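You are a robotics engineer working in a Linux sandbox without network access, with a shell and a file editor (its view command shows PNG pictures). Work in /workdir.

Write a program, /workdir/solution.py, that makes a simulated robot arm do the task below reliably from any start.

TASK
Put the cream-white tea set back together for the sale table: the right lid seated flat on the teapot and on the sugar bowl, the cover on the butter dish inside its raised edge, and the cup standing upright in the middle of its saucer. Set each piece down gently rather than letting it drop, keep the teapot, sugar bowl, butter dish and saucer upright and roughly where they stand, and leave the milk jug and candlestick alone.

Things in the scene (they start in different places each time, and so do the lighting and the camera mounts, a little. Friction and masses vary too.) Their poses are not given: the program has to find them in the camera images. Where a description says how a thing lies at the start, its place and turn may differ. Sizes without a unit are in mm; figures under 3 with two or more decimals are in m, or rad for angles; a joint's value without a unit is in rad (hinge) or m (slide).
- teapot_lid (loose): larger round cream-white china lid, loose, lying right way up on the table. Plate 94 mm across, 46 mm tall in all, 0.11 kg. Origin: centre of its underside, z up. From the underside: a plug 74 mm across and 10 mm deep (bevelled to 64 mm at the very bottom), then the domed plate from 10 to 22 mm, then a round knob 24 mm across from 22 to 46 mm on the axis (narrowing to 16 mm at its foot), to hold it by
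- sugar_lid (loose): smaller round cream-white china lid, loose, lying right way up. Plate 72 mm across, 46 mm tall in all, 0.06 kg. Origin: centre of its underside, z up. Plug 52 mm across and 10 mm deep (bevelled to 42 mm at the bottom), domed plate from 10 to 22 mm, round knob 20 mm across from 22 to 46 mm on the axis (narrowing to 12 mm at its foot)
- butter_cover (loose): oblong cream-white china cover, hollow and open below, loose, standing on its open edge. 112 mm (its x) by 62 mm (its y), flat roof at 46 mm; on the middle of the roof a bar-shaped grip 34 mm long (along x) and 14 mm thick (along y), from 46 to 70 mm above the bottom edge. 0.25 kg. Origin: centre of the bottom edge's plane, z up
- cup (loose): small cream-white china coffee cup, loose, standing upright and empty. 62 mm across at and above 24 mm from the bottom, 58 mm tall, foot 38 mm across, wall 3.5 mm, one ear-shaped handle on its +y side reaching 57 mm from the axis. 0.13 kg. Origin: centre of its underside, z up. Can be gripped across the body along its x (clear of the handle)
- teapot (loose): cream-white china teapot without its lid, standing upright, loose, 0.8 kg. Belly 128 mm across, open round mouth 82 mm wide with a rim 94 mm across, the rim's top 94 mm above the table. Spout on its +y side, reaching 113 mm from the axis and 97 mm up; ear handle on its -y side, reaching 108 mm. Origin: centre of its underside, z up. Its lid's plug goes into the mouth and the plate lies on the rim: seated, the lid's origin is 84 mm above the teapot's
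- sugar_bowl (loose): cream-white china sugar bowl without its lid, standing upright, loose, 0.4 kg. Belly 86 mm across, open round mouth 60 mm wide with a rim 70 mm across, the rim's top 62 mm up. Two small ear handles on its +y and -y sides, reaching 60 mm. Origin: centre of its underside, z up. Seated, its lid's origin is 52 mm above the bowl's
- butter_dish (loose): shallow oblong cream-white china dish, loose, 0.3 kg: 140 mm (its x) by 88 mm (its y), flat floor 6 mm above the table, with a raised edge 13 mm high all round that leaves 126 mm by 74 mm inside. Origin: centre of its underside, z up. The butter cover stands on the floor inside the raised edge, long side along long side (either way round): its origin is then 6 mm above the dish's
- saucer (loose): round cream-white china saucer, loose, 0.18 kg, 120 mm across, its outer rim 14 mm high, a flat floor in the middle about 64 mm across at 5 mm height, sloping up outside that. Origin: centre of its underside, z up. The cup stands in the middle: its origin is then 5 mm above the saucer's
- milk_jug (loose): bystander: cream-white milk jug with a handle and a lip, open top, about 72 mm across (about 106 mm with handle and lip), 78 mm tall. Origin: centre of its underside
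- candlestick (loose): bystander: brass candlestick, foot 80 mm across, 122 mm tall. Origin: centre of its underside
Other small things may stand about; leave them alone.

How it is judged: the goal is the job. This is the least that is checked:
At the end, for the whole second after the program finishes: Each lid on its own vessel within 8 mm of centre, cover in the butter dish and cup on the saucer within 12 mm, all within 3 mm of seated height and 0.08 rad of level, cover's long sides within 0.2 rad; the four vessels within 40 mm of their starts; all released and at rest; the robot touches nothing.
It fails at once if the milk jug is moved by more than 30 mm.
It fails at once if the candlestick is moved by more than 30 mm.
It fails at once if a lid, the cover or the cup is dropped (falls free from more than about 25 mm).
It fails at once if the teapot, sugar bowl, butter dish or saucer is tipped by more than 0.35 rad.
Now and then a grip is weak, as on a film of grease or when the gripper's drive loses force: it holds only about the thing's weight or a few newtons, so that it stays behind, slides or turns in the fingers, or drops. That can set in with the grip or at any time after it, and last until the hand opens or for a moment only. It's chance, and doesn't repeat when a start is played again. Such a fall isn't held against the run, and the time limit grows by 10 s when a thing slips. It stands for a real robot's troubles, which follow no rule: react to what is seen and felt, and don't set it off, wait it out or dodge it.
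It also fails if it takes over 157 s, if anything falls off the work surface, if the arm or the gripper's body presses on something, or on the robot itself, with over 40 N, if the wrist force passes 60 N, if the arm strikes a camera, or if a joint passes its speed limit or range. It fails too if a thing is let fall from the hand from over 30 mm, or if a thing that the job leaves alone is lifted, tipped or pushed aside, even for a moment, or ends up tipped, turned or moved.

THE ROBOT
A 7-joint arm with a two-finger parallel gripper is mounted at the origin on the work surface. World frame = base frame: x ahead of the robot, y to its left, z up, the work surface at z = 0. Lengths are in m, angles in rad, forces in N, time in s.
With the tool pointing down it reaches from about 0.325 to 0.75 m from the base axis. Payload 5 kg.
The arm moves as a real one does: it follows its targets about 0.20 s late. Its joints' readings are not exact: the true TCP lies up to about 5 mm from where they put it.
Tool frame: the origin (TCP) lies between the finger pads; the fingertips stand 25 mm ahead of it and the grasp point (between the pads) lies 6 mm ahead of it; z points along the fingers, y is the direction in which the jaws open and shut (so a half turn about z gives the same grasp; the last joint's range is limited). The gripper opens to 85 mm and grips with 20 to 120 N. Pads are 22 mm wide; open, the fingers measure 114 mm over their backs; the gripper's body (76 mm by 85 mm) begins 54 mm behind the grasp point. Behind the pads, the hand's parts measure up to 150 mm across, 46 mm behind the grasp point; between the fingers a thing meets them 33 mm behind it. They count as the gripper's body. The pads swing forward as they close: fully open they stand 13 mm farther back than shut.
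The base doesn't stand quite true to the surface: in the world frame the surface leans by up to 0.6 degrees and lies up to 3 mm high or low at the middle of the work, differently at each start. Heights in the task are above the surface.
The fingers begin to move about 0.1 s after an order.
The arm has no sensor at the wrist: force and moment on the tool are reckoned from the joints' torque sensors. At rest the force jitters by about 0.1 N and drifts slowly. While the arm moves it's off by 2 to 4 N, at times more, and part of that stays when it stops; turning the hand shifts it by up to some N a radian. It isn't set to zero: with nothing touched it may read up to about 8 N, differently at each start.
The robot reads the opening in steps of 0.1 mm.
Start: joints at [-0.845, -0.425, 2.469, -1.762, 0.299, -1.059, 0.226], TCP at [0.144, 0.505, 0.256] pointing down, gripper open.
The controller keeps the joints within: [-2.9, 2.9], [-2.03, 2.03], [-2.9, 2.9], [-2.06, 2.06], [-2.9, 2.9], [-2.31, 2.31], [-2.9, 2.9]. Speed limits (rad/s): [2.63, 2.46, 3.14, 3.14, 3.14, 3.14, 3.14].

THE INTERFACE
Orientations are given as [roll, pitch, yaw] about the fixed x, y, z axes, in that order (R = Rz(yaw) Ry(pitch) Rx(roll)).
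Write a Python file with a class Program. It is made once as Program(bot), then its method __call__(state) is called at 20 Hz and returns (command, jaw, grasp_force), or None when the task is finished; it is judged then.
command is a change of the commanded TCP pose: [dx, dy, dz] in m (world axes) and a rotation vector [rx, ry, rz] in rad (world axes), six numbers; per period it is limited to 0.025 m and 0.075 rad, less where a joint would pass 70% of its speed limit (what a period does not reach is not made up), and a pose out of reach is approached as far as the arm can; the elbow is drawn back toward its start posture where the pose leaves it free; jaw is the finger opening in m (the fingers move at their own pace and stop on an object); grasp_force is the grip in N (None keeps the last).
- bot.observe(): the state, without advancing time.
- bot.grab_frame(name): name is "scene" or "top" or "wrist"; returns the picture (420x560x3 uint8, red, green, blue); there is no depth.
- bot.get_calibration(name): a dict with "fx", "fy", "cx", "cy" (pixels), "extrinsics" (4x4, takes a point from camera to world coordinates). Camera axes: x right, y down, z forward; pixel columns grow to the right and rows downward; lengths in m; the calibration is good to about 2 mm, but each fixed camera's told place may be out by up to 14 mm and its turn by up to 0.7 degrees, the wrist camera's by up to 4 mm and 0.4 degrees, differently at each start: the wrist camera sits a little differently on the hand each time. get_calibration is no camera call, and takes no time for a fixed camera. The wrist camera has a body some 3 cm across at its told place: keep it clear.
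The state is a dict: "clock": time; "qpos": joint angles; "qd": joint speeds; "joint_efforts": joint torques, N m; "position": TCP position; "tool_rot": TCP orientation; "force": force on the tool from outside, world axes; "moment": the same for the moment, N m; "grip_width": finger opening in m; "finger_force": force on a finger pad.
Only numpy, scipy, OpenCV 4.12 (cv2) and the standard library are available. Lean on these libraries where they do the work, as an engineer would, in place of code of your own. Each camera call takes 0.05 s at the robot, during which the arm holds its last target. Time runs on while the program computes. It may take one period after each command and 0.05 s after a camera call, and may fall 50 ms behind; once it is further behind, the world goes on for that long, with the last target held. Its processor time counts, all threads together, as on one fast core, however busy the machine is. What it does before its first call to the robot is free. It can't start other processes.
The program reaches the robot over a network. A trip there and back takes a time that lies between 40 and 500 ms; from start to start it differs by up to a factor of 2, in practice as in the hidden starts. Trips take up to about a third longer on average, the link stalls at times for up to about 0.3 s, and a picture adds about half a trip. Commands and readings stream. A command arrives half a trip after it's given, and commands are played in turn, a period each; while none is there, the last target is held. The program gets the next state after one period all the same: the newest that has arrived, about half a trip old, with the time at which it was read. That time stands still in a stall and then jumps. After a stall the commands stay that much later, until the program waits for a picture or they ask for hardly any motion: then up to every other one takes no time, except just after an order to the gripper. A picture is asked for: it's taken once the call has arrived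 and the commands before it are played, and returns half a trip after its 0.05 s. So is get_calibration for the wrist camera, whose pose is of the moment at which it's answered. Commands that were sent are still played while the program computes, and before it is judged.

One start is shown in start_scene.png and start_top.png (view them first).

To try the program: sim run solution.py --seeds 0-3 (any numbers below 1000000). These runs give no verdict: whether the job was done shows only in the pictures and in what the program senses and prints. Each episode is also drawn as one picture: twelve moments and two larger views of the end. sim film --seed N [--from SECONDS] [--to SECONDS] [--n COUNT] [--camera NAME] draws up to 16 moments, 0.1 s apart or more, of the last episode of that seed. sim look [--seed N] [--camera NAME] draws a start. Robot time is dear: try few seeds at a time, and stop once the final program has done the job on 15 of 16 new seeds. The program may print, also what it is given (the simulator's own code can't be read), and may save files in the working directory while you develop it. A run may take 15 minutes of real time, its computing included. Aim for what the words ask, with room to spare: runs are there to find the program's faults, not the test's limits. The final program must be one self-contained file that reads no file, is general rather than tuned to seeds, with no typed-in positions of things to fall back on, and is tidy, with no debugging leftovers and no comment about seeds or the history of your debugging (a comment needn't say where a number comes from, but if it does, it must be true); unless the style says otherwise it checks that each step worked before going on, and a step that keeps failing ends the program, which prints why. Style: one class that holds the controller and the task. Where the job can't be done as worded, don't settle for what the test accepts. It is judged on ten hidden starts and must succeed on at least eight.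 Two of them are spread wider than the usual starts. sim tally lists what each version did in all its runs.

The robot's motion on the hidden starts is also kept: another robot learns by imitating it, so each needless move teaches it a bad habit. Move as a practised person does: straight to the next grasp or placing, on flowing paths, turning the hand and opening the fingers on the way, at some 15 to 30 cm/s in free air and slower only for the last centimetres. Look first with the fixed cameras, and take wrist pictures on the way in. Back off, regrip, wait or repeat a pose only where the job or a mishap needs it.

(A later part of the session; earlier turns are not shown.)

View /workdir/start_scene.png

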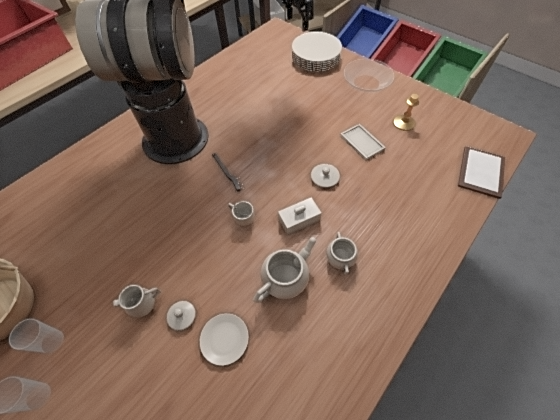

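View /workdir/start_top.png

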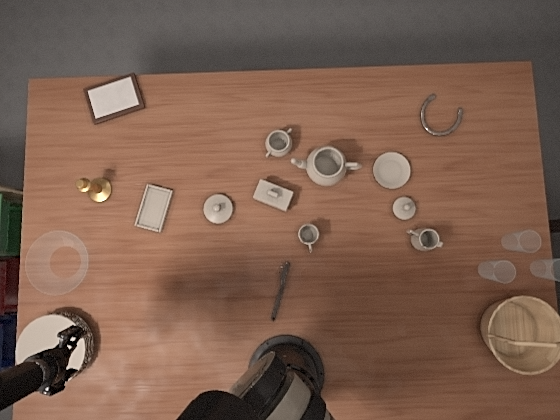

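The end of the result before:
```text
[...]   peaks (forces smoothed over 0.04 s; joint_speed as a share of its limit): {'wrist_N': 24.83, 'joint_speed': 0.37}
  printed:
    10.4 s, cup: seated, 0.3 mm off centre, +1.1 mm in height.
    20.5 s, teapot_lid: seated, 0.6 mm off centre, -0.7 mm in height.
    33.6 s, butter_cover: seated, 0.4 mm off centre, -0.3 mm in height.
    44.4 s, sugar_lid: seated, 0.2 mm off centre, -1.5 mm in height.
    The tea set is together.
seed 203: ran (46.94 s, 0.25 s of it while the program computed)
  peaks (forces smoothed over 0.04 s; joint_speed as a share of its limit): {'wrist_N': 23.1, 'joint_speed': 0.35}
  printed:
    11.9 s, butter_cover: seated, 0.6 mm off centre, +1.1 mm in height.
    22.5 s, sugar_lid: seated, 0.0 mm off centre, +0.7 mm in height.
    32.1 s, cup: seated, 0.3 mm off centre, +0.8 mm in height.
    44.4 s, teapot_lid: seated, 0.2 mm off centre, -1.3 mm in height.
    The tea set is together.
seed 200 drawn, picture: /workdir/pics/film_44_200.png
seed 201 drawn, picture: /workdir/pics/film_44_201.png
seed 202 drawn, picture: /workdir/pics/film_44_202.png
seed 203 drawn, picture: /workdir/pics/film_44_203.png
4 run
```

```bash
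cd /workdir && cat > chk.py <<'E'
import subprocess,sys,re,cv2,numpy as np,glob
# args: seed:t1,t2,t3,t4  -> wrist view as the hand rises from each piece, plus the end top view
rows=[]
for a in sys.argv[1:]:
    s,ts=a.split(':');row=[]
    for t in ts.split(','):
        t=float(t)+.85
        o=subprocess.run(f'sim film --seed {s} --from {t:.2f} --to {t+.1:.2f} --n 1 --camera wrist',shell=True,capture_output=True,text=True).stdout
        im=cv2.imread(re.search(r'/workdir/\S+png',o).group());
        if len(sys.argv)==2:print(o,im.shape)
        row.append(im)
    rows.append(row)
    top=cv2.imread(sorted(glob.glob(f'pics/film_*_{s}.png'))[0]) if 0 else None
cv2.imwrite('m.png',np.vstack([np.hstack([cv2.resize(i,(420,315),interpolation=cv2.INTER_AREA) for i in r]) for r in rows]))
E
python3 chk.py 200:11.6,21.6,32.7,44.5
```

View /workdir/m.png

View /workdir/pics/film_44_200.png

```text
picture: /workdir/pics/part_0_200.png
 (450, 1200, 3)
picture: /workdir/pics/part_1_200.png
 (450, 1200, 3)
picture: /workdir/pics/part_2_200.png
 (450, 1200, 3)
picture: /workdir/pics/part_3_200.png
 (450, 1200, 3)
```

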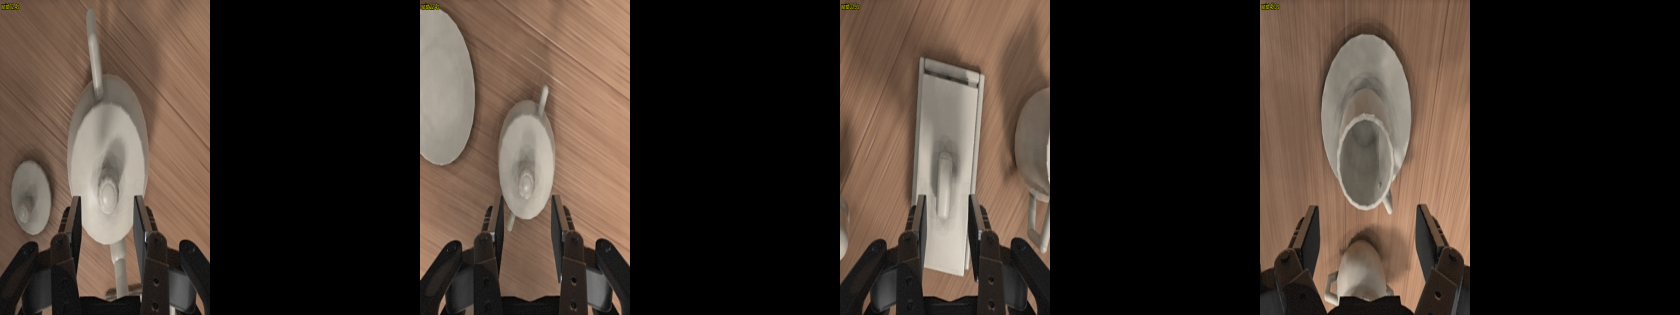

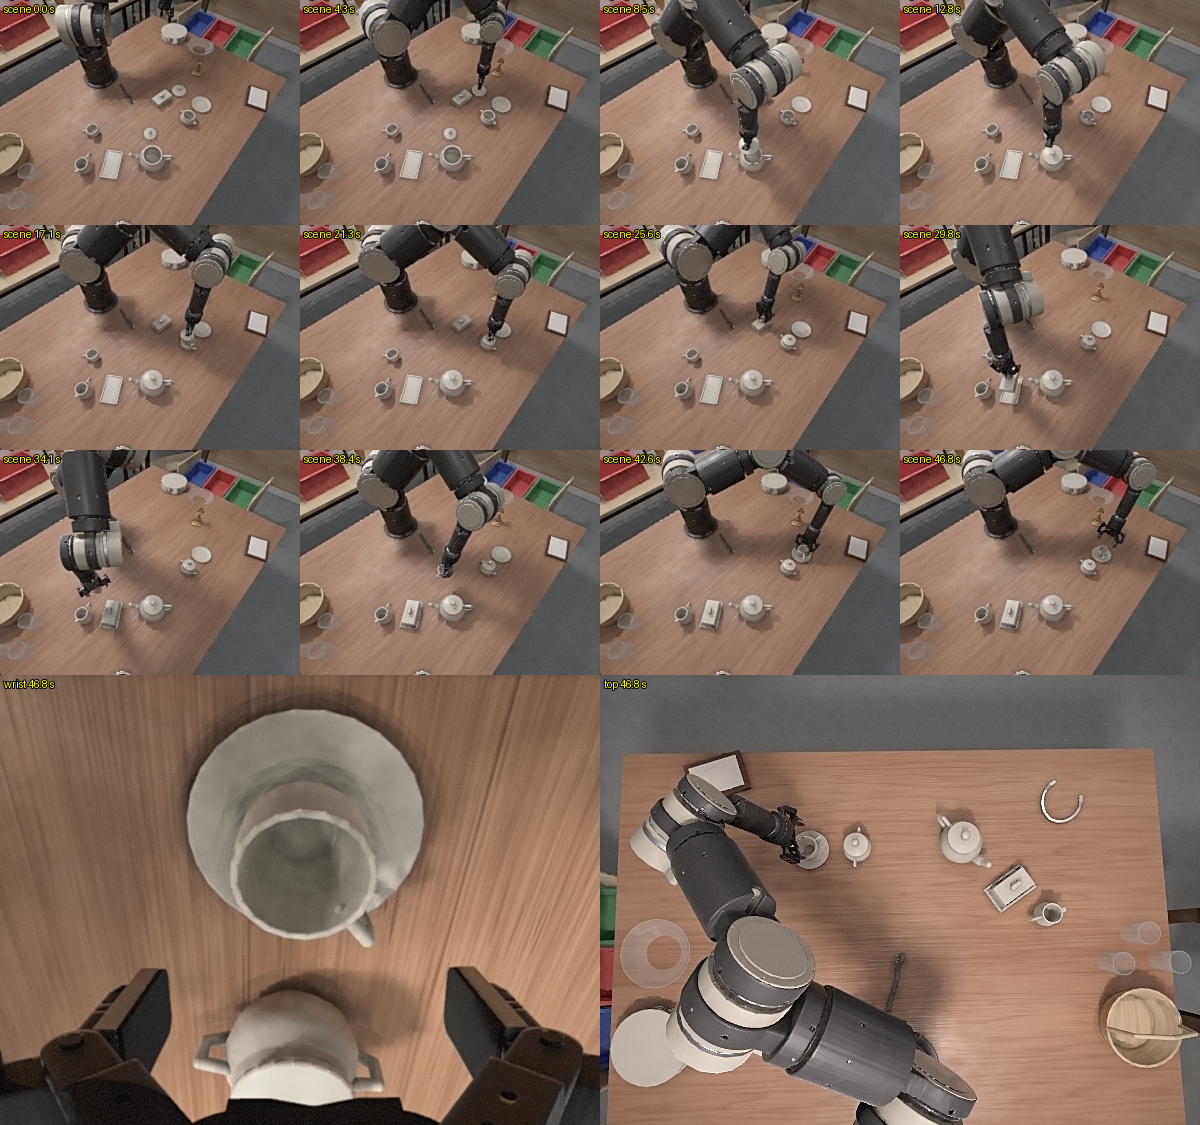

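```bash
cd /workdir && sed -i 's/row.append(im)/row.append(im[:,:600])/' chk.py && sim run solution.py --seeds 204-209 | tee r1.txt
```

```text
seed 204: ran (44.45 s, 0.27 s of it while the program computed)
  peaks (forces smoothed over 0.04 s; joint_speed as a share of its limit): {'wrist_N': 18.18, 'joint_speed': 0.35}
  printed:
    12.8 s, sugar_lid: seated, 0.8 mm off centre, -1.6 mm in height.
    22.4 s, teapot_lid: seated, 0.3 mm off centre, +0.5 mm in height.
    31.7 s, cup: seated, 0.3 mm off centre, -0.4 mm in height.
    42.1 s, butter_cover: seated, 0.4 mm off centre, -1.3 mm in height.
    The tea set is together.
seed 205: ran (47.48 s, 0.3 s of it while the program computed)
  peaks (forces smoothed over 0.04 s; joint_speed as a share of its limit): {'wrist_N': 20.64, 'joint_speed': 0.38}
  printed:
    13.6 s, sugar_lid: seated, 0.4 mm off centre, -1.0 mm in height.
    25.9 s, butter_cover: seated, 0.5 mm off centre, +0.6 mm in height.
    34.3 s, cup: seated, 0.3 mm off centre, +0.9 mm in height.
    45.1 s, teapot_lid: seated, 0.3 mm off centre, +1.9 mm in height.
    The tea set is together.
seed 206: ran (41.36 s, 0.28 s of it while the program computed)
  peaks (forces smoothed over 0.04 s; joint_speed as a share of its limit): {'wrist_N': 26.57, 'joint_speed': 0.31}
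  printed:
    10.9 s, teapot_lid: seated, 1.6 mm off centre, -0.0 mm in height.
    20.6 s, cup: seated, 0.2 mm off centre, +0.5 mm in height.
    30.0 s, sugar_lid: seated, 0.2 mm off centre, -0.6 mm in height.
    39.0 s, butter_cover: seated, 0.5 mm off centre, +0.1 mm in height.
    The tea set is together.
seed 207: ran (43.1 s, 0.25 s of it while the program computed)
  peaks (forces smoothed over 0.04 s; joint_speed as a share of its limit): {'wrist_N': 12.77, 'joint_speed': 0.37}
  printed:
    10.9 s, teapot_lid: seated, 0.5 mm off centre, -1.4 mm in height.
    20.0 s, cup: seated, 0.2 mm off centre, +1.5 mm in height.
    29.6 s, butter_cover: seated, 0.5 mm off centre, +1.0 mm in height.
    40.8 s, sugar_lid: seated, 0.3 mm off centre, -0.7 mm in height.
    The tea set is together.
seed 208: ran (46.66 s, 0.23 s of it while the program computed)
  peaks (forces smoothed over 0.04 s; joint_speed as a share of its limit): {'wrist_N': 22.18, 'joint_speed': 0.33}
  printed:
    10.2 s, teapot_lid: seated, 1.4 mm off centre, -0.6 mm in height.
    21.3 s, sugar_lid: seated, 0.8 mm off centre, -1.3 mm in height.
    33.3 s, butter_cover: seated, 0.6 mm off centre, -0.6 mm in height.
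    44.3 s, cup: seated, 0.2 mm off centre, +0.6 mm in height.
    The tea set is together.
seed 209: ran (42.1 s, 0.25 s of it while the program computed)
  peaks (forces smoothed over 0.04 s; joint_speed as a share of its limit): {'wrist_N': 20.69, 'joint_speed': 0.29}
  printed:
    10.2 s, cup: seated, 0.3 mm off centre, +1.4 mm in height.
    20.1 s, sugar_lid: seated, 0.4 mm off centre, +3.5 mm in height.
    30.2 s, teapot_lid: seated, 0.4 mm off centre, +1.7 mm in height.
    39.7 s, butter_cover: seated, 0.8 mm off centre, +2.5 mm in height.
    The tea set is together.
seed 204 drawn, picture: /workdir/pics/film_50_204.png
seed 205 drawn, picture: /workdir/pics/film_50_205.png
seed 206 drawn, picture: /workdir/pics/film_50_206.png
seed 207 drawn, picture: /workdir/pics/film_50_207.png
seed 208 drawn, picture: /workdir/pics/film_50_208.png
seed 209 drawn, picture: /workdir/pics/film_50_209.png
6 run
```

```bash
cd /workdir && python3 chk.py 201:13.6,24.0,33.0,42.3 202:10.4,20.5,33.6,44.4 203:11.9,22.5,32.1,44.4 204:12.8,22.4,31.7,42.1 205:13.6,25.9,34.3,45.1; cp m.png m0.png; python3 chk.py 206:10.9,20.6,30.0,39.0 207:10.9,20.0,29.6,40.8 208:10.2,21.3,33.3,44.3 209:10.2,20.1,30.2,39.7; cp m.png m1.png
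```

View /workdir/m0.png

View /workdir/m1.png

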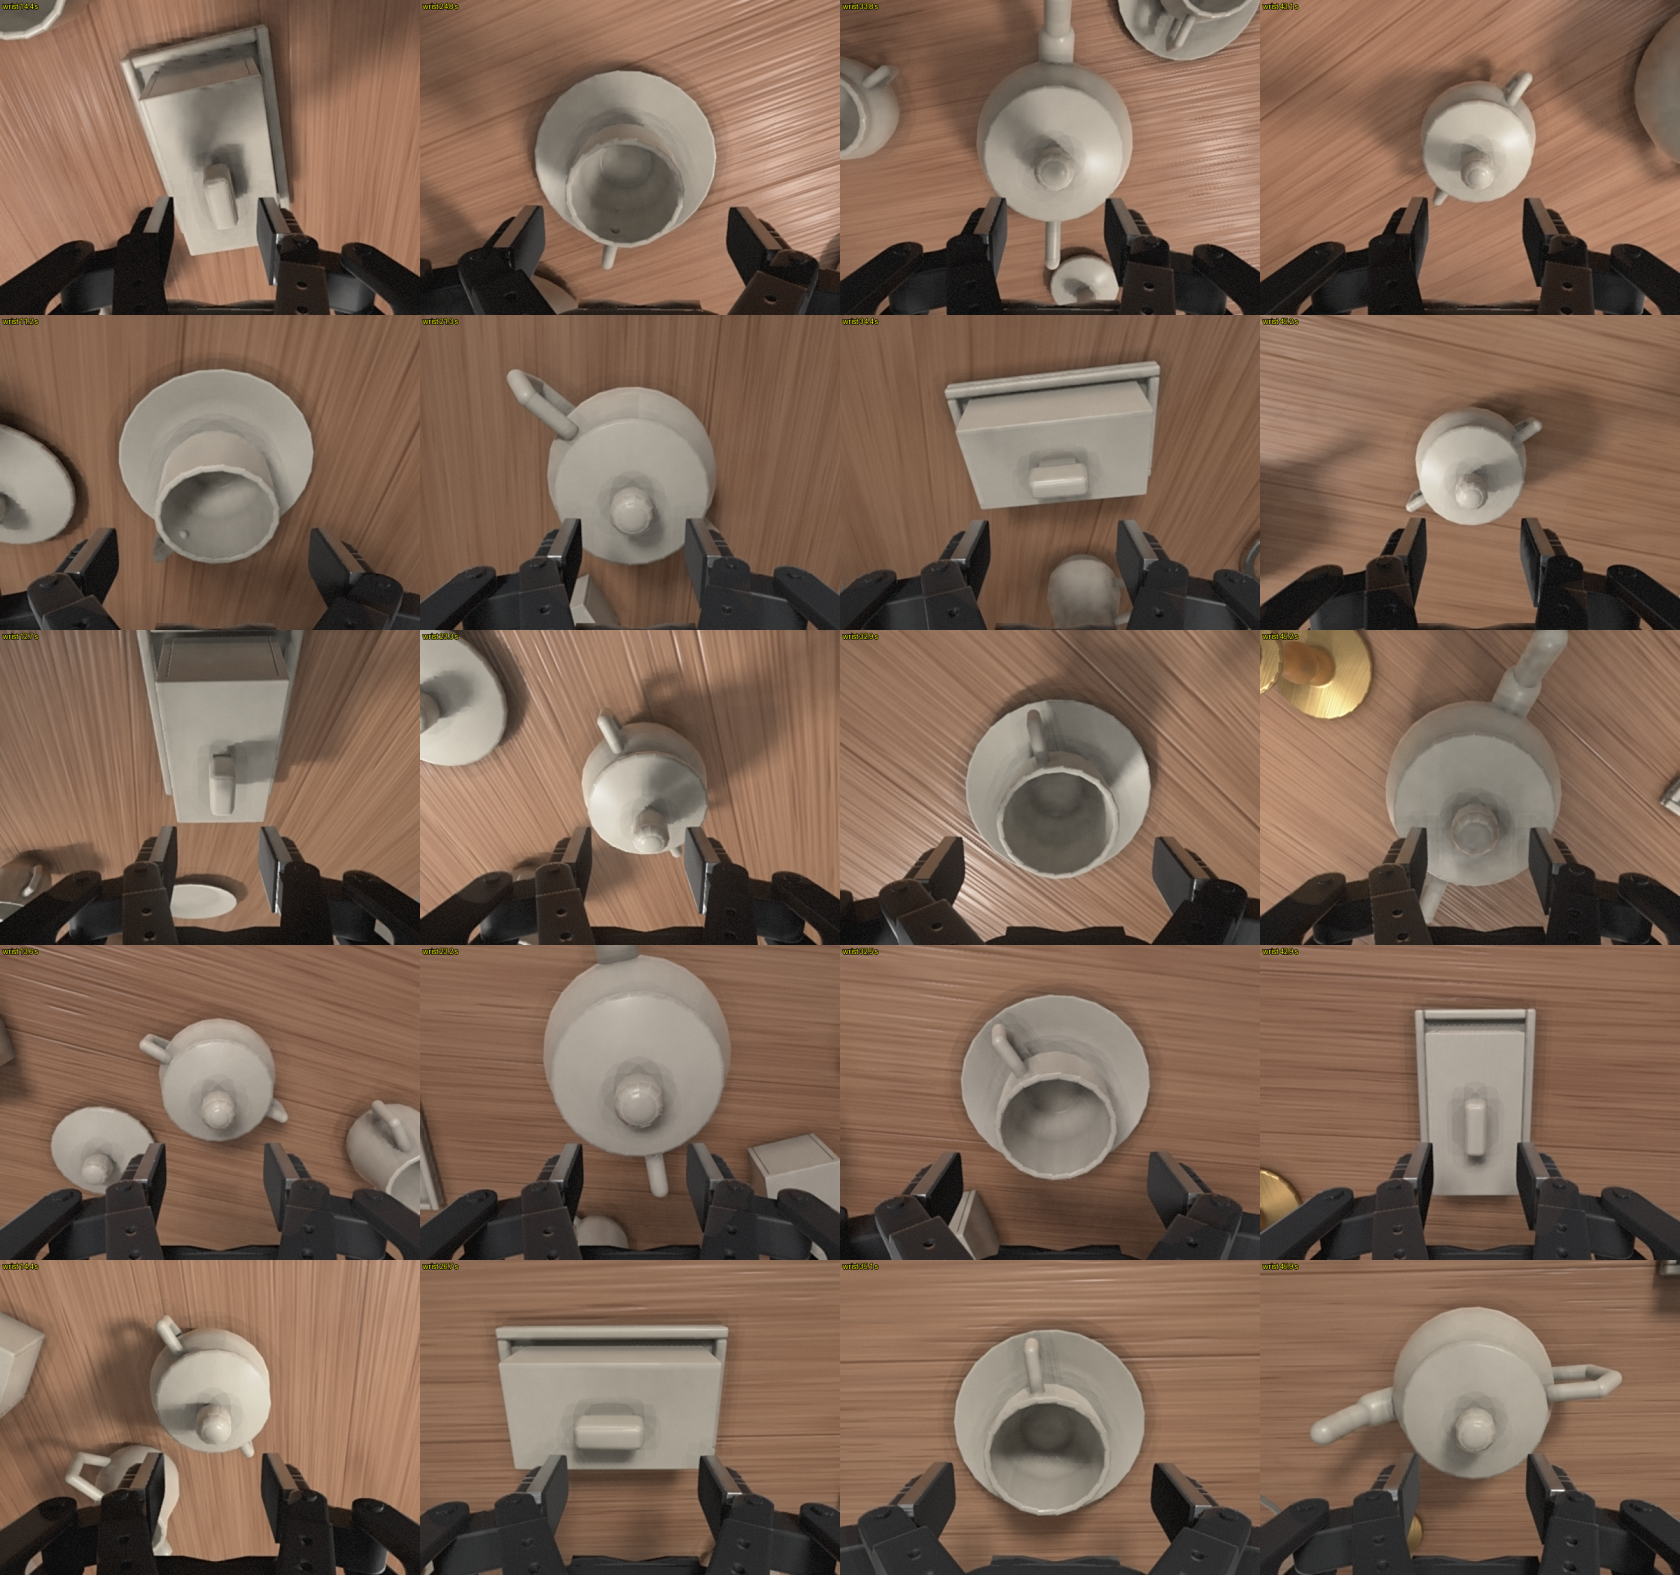

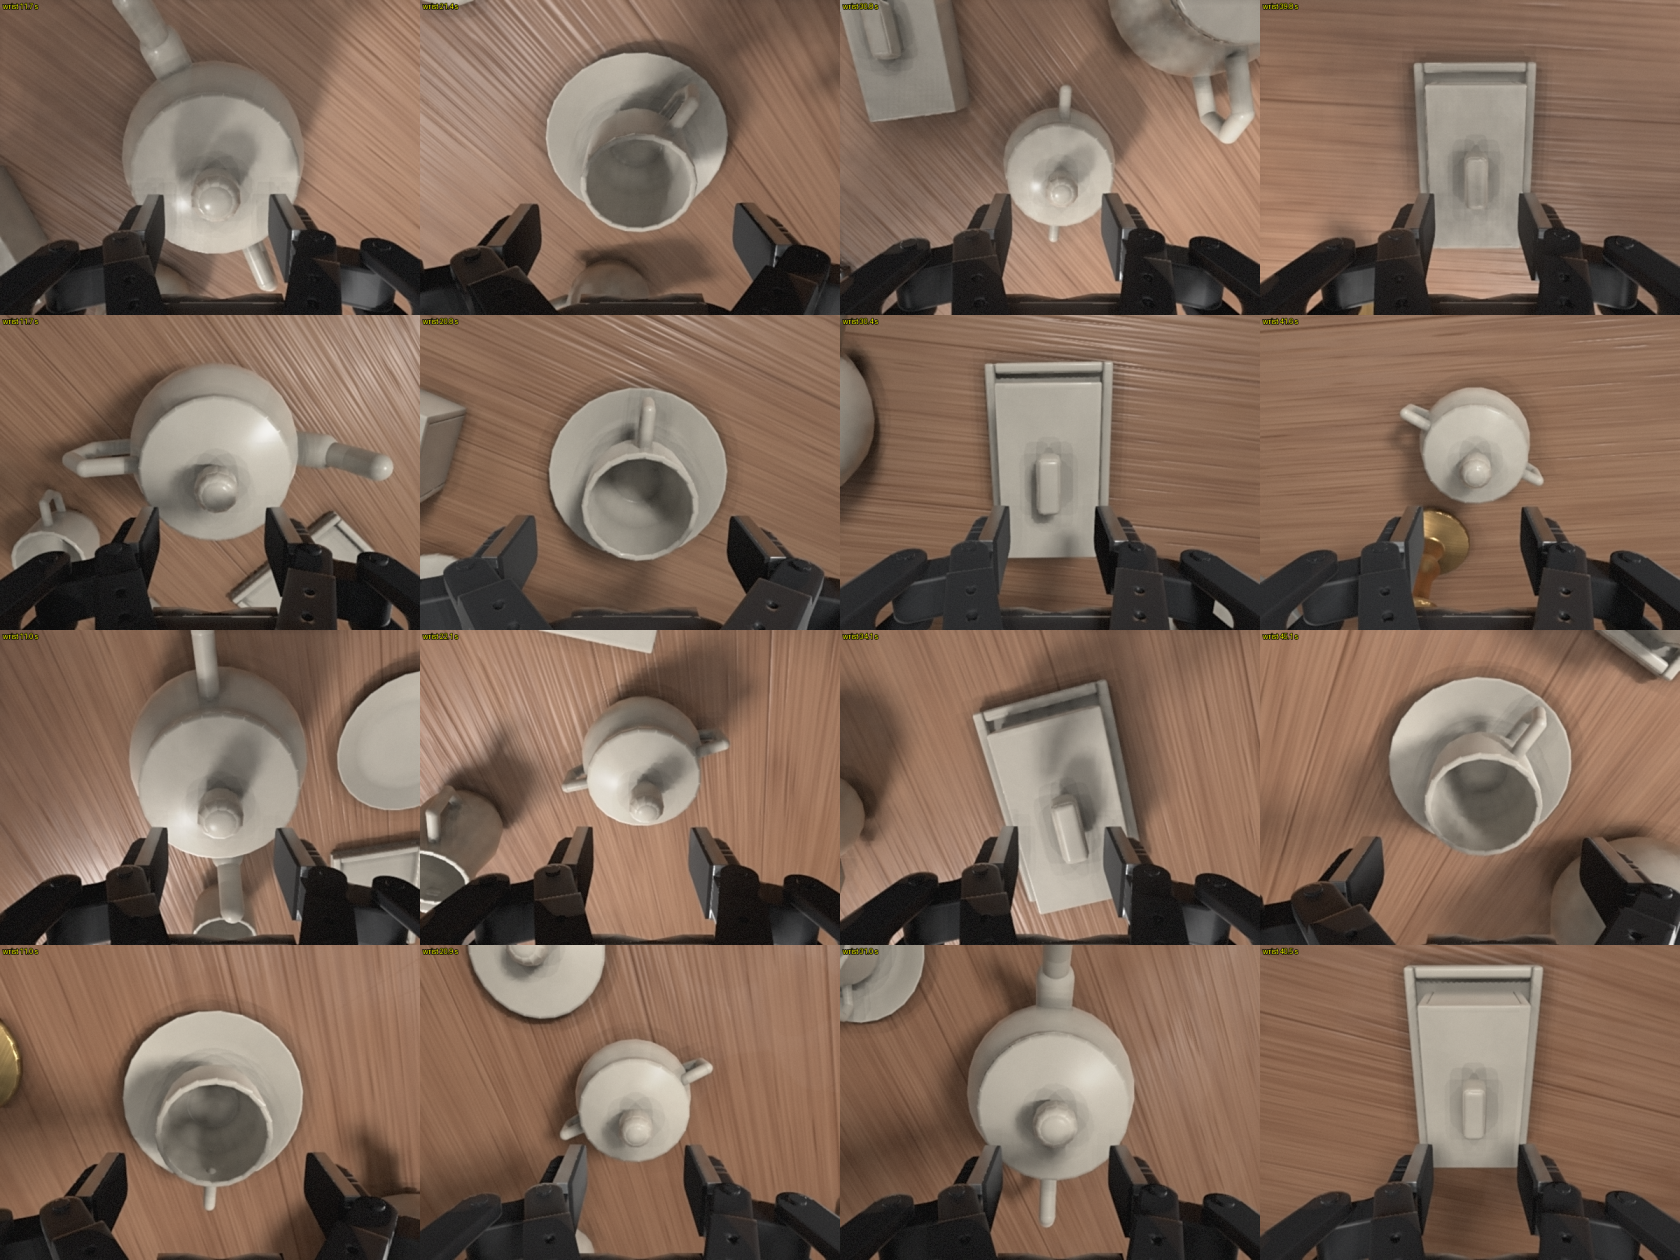

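```bash
cd /workdir && sim run solution.py --seeds 210-215 | tee r2.txt; python3 chk.py $(python3 - <<'E'
import re
for b in re.split(r'(?m)^seed (?=\d+:)',open('r2.txt').read())[1:]:
    t=re.findall(r'([\d.]+) s, \w+: seated',b)
    if len(t)>=4:print(b.split(':')[0]+':'+','.join(t[-4:]))
E
)
```

View /workdir/m.png

```text
seed 210: ran (44.73 s, 0.29 s of it while the program computed)
  peaks (forces smoothed over 0.04 s; joint_speed as a share of its limit): {'wrist_N': 24.98, 'joint_speed': 0.32}
  printed:
    11.1 s, butter_cover: seated, 0.4 mm off centre, +1.3 mm in height.
    21.2 s, sugar_lid: seated, 0.3 mm off centre, +1.4 mm in height.
    33.2 s, teapot_lid: seated, 0.3 mm off centre, -0.7 mm in height.
    42.3 s, cup: seated, 0.1 mm off centre, +0.5 mm in height.
    The tea set is together.
seed 211: ran (50.79 s, 0.29 s of it while the program computed)
  peaks (forces smoothed over 0.04 s; joint_speed as a share of its limit): {'wrist_N': 14.01, 'joint_speed': 0.33}
  printed:
    12.8 s, cup: seated, 0.3 mm off centre, +0.2 mm in height.
    25.5 s, sugar_lid: seated, 0.1 mm off centre, -3.9 mm in height.
    38.0 s, butter_cover: seated, 0.1 mm off centre, +0.0 mm in height.
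    48.5 s, teapot_lid: seated, 0.7 mm off centre, -1.0 mm in height.
    The tea set is together.
seed 212: ran (47.6 s, 0.35 s of it while the program computed)
  peaks (forces smoothed over 0.04 s; joint_speed as a share of its limit): {'wrist_N': 19.03, 'joint_speed': 0.34}
  printed:
    12.1 s, sugar_lid: seated, 0.2 mm off centre, -0.2 mm in height.
    24.0 s, teapot_lid: seated, 0.8 mm off centre, -0.2 mm in height.
    34.6 s, cup: seated, 1.0 mm off centre, -0.4 mm in height.
    45.1 s, butter_cover: seated, 0.6 mm off centre, +0.3 mm in height.
    The tea set is together.
seed 213: ran (42.01 s, 0.39 s of it while the program computed)
  peaks (forces smoothed over 0.04 s; joint_speed as a share of its limit): {'wrist_N': 18.95, 'joint_speed': 0.34}
  printed:
    12.1 s, butter_cover: seated, 0.2 mm off centre, +1.1 mm in height.
    20.9 s, teapot_lid: seated, 0.4 mm off centre, +0.6 mm in height.
    29.8 s, cup: seated, 0.1 mm off centre, +1.6 mm in height.
    39.6 s, sugar_lid: seated, 0.2 mm off centre, +1.6 mm in height.
    The tea set is together.
seed 214: ran (42.26 s, 0.25 s of it while the program computed)
  peaks (forces smoothed over 0.04 s; joint_speed as a share of its limit): {'wrist_N': 12.04, 'joint_speed': 0.37}
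  printed:
    9.9 s, teapot_lid: seated, 0.5 mm off centre, +1.1 mm in height.
    19.6 s, cup: seated, 0.5 mm off centre, +0.4 mm in height.
    30.4 s, butter_cover: seated, 0.3 mm off centre, -0.9 mm in height.
    39.9 s, sugar_lid: seated, 1.0 mm off centre, +0.7 mm in height.
    The tea set is together.
seed 215: ran (43.1 s, 0.34 s of it while the program computed)
  peaks (forces smoothed over 0.04 s; joint_speed as a share of its limit): {'wrist_N': 26.47, 'joint_speed': 0.38}
  printed:
    11.3 s, sugar_lid: seated, 1.2 mm off centre, -3.1 mm in height.
    20.7 s, cup: seated, 0.4 mm off centre, -0.6 mm in height.
    29.7 s, teapot_lid: seated, 0.4 mm off centre, +0.2 mm in height.
    40.8 s, butter_cover: seated, 0.4 mm off centre, +0.9 mm in height.
    The tea set is together.
seed 210 drawn, picture: /workdir/pics/film_56_210.png
seed 211 drawn, picture: /workdir/pics/film_56_211.png
seed 212 drawn, picture: /workdir/pics/film_56_212.png
seed 213 drawn, picture: /workdir/pics/film_56_213.png
seed 214 drawn, picture: /workdir/pics/film_56_214.png
seed 215 drawn, picture: /workdir/pics/film_56_215.png
6 run
```

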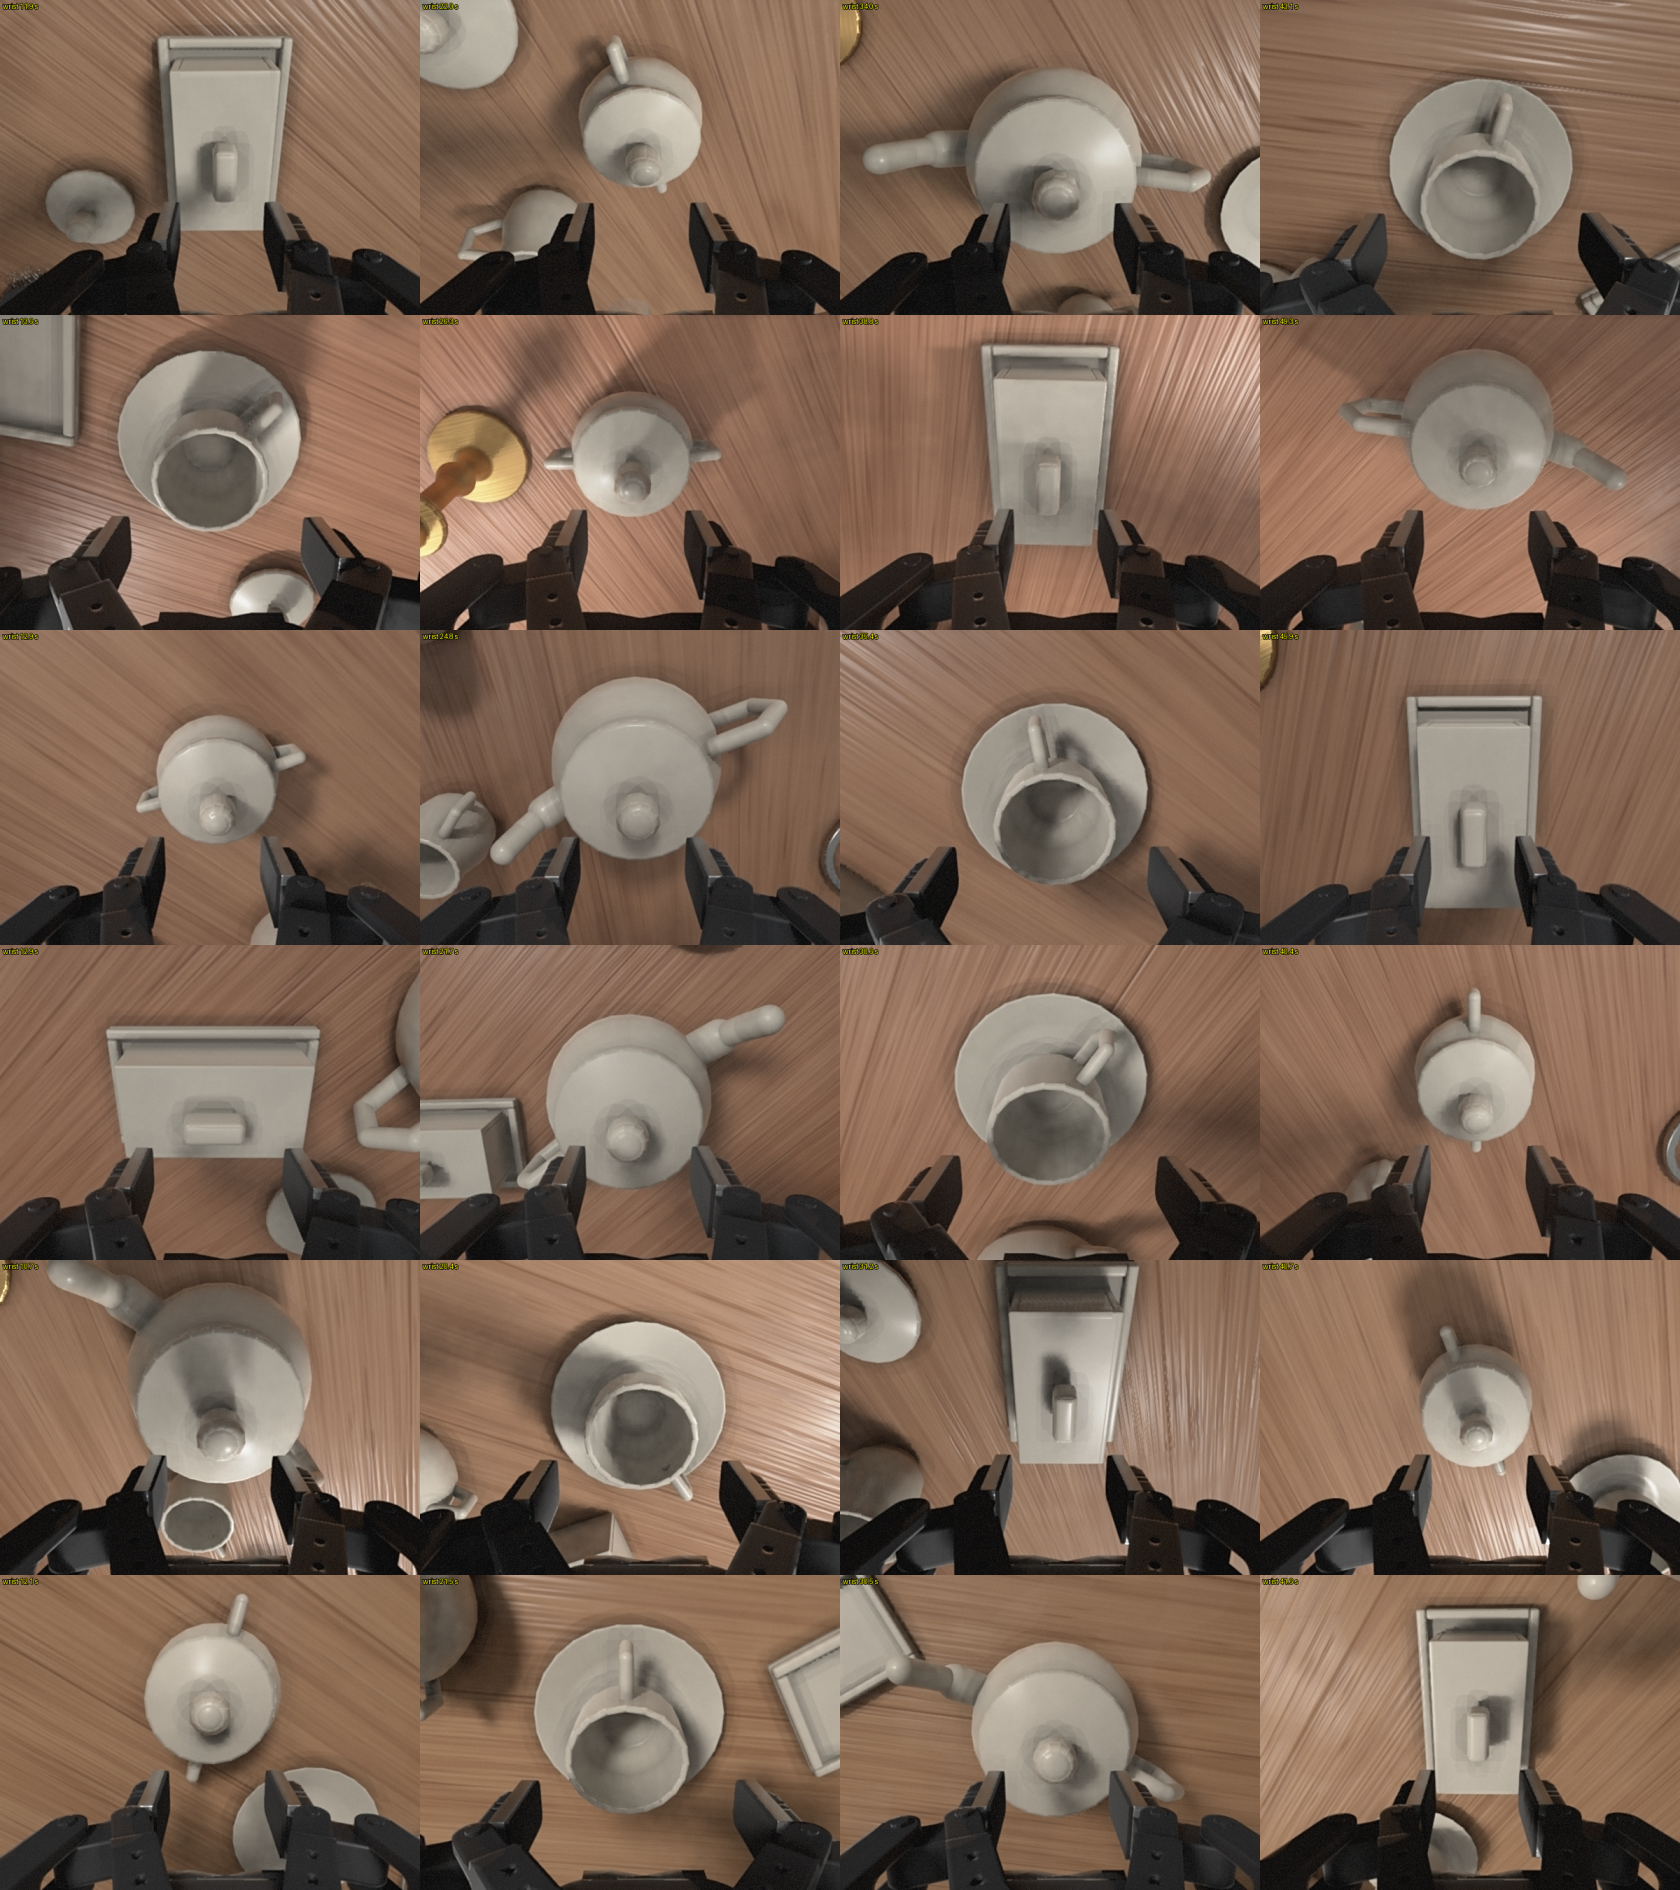

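```bash
cd /workdir && python3 - <<'E'
import subprocess,re,cv2,numpy as np
def f(s,t):
    o=subprocess.run(f'sim film --seed {s} --from {t} --to {t+.1} --n 1 --camera top',shell=True,capture_output=True,text=True).stdout
    return cv2.imread(re.search(r'/workdir/\S+png',o).group())[:,:600]
E={200:46.7,201:44.5,202:46.6,203:46.8,204:44.3,205:47.3,206:41.2,207:43,208:46.5,209:42,210:44.6,211:50.6,212:47.4,213:41.9,214:42.1,215:43}
o=[]
for s,t in E.items():
    a,b=(cv2.cvtColor(f(s,x),6) for x in (0,t-.1));im=np.dstack([a,a,b])[90:310,50:530].copy();cv2.putText(im,str(s),(3,14),0,.5,(255,255,255));o.append(im)
cv2.imwrite('m.png',np.vstack([np.hstack(o[i:i+4]) for i in range(0,16,4)]))
E
sim tally | cut -c1-260 | tail -40; wc -l solution.py; grep -n "open(\|import " solution.py
```

View /workdir/m.png

```text
versions 1-2: 17 runs
version 3, probe1.py: 2 runs, on seeds 0-1; peak wrist force 3 N, highest fall 0 mm, largest shift of a thing to be left alone 0 mm
version 4, dev.py: 1 runs, on seeds 0; peak wrist force 33 N, highest fall 0 mm, largest shift of a thing to be left alone 0 mm
version 5, dev.py: 1 runs, on seeds 0; peak wrist force 60 N, highest fall 0 mm, largest shift of a thing to be left alone 2 mm
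version 6, dev.py: 1 runs, on seeds 0; peak wrist force 32 N, highest fall 0 mm, largest shift of a thing to be left alone 0 mm
version 7, dev.py: 4 runs, on seeds 1-4; peak wrist force 61 N, highest fall 0 mm, largest shift of a thing to be left alone 0 mm
version 8, dev.py: 3 runs, on seeds 3,5-6; peak wrist force 32 N, highest fall 3 mm, largest shift of a thing to be left alone 2 mm
version 9, dev.py: 4 runs, on seeds 7-9,11; peak wrist force 49 N, highest fall 0 mm, largest shift of a thing to be left alone 0 mm
version 10, inj1.py: 1 runs, on seeds 12; peak wrist force 29 N, highest fall 0 mm, largest shift of a thing to be left alone 0 mm
version 11, inj2.py: 1 runs, on seeds 13; peak wrist force 23 N, highest fall 0 mm, largest shift of a thing to be left alone 0 mm
version 12, inj2.py: 1 runs, on seeds 14; peak wrist force 38 N, highest fall 0 mm, largest shift of a thing to be left alone 14 mm
version 13, dev.py: 4 runs, on seeds 15-18; peak wrist force 42 N, highest fall 0 mm, largest shift of a thing to be left alone 0 mm
version 14, solution.py as it stands: 16 runs, on seeds 200-215; peak wrist force 27 N, highest fall 0 mm, largest shift of a thing to be left alone 0 mm
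1276 solution.py
12:import itertools
14:import cv2
15:import numpy as np
16:from scipy.interpolate import BSpline, CubicHermiteSpline
17:from scipy.ndimage import map_coordinates, maximum_filter
18:from scipy.optimize import linear_sum_assignment
19:from scipy.spatial.transform import Rotation
```

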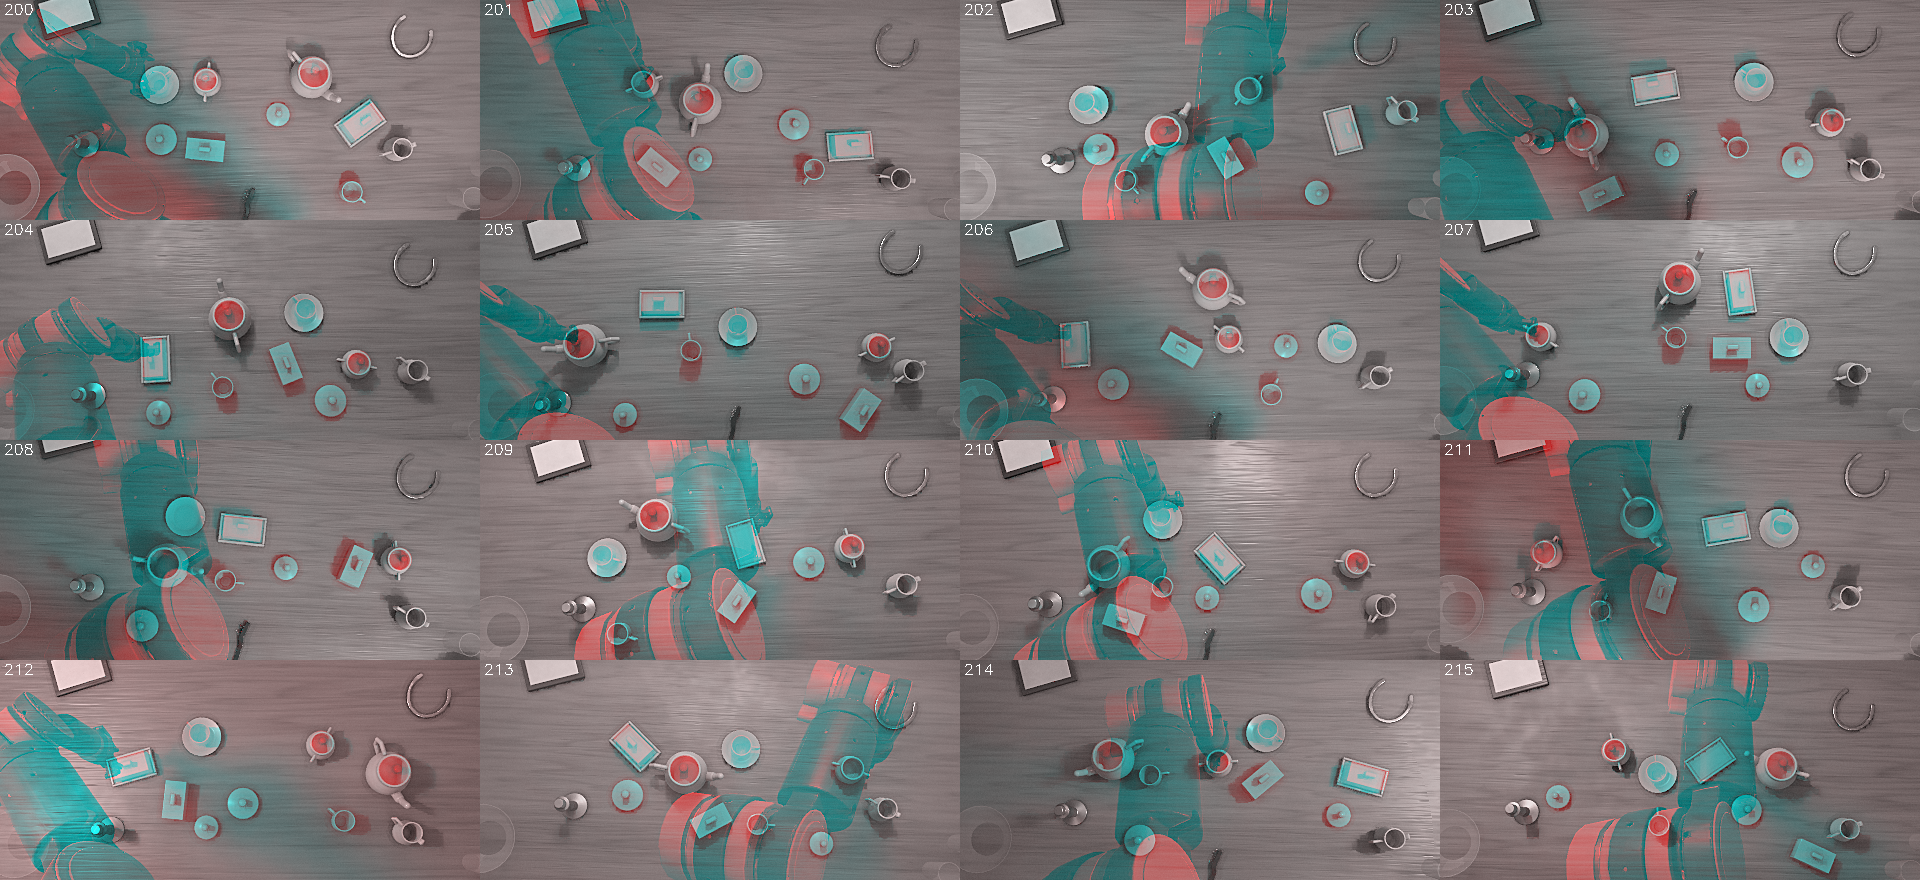

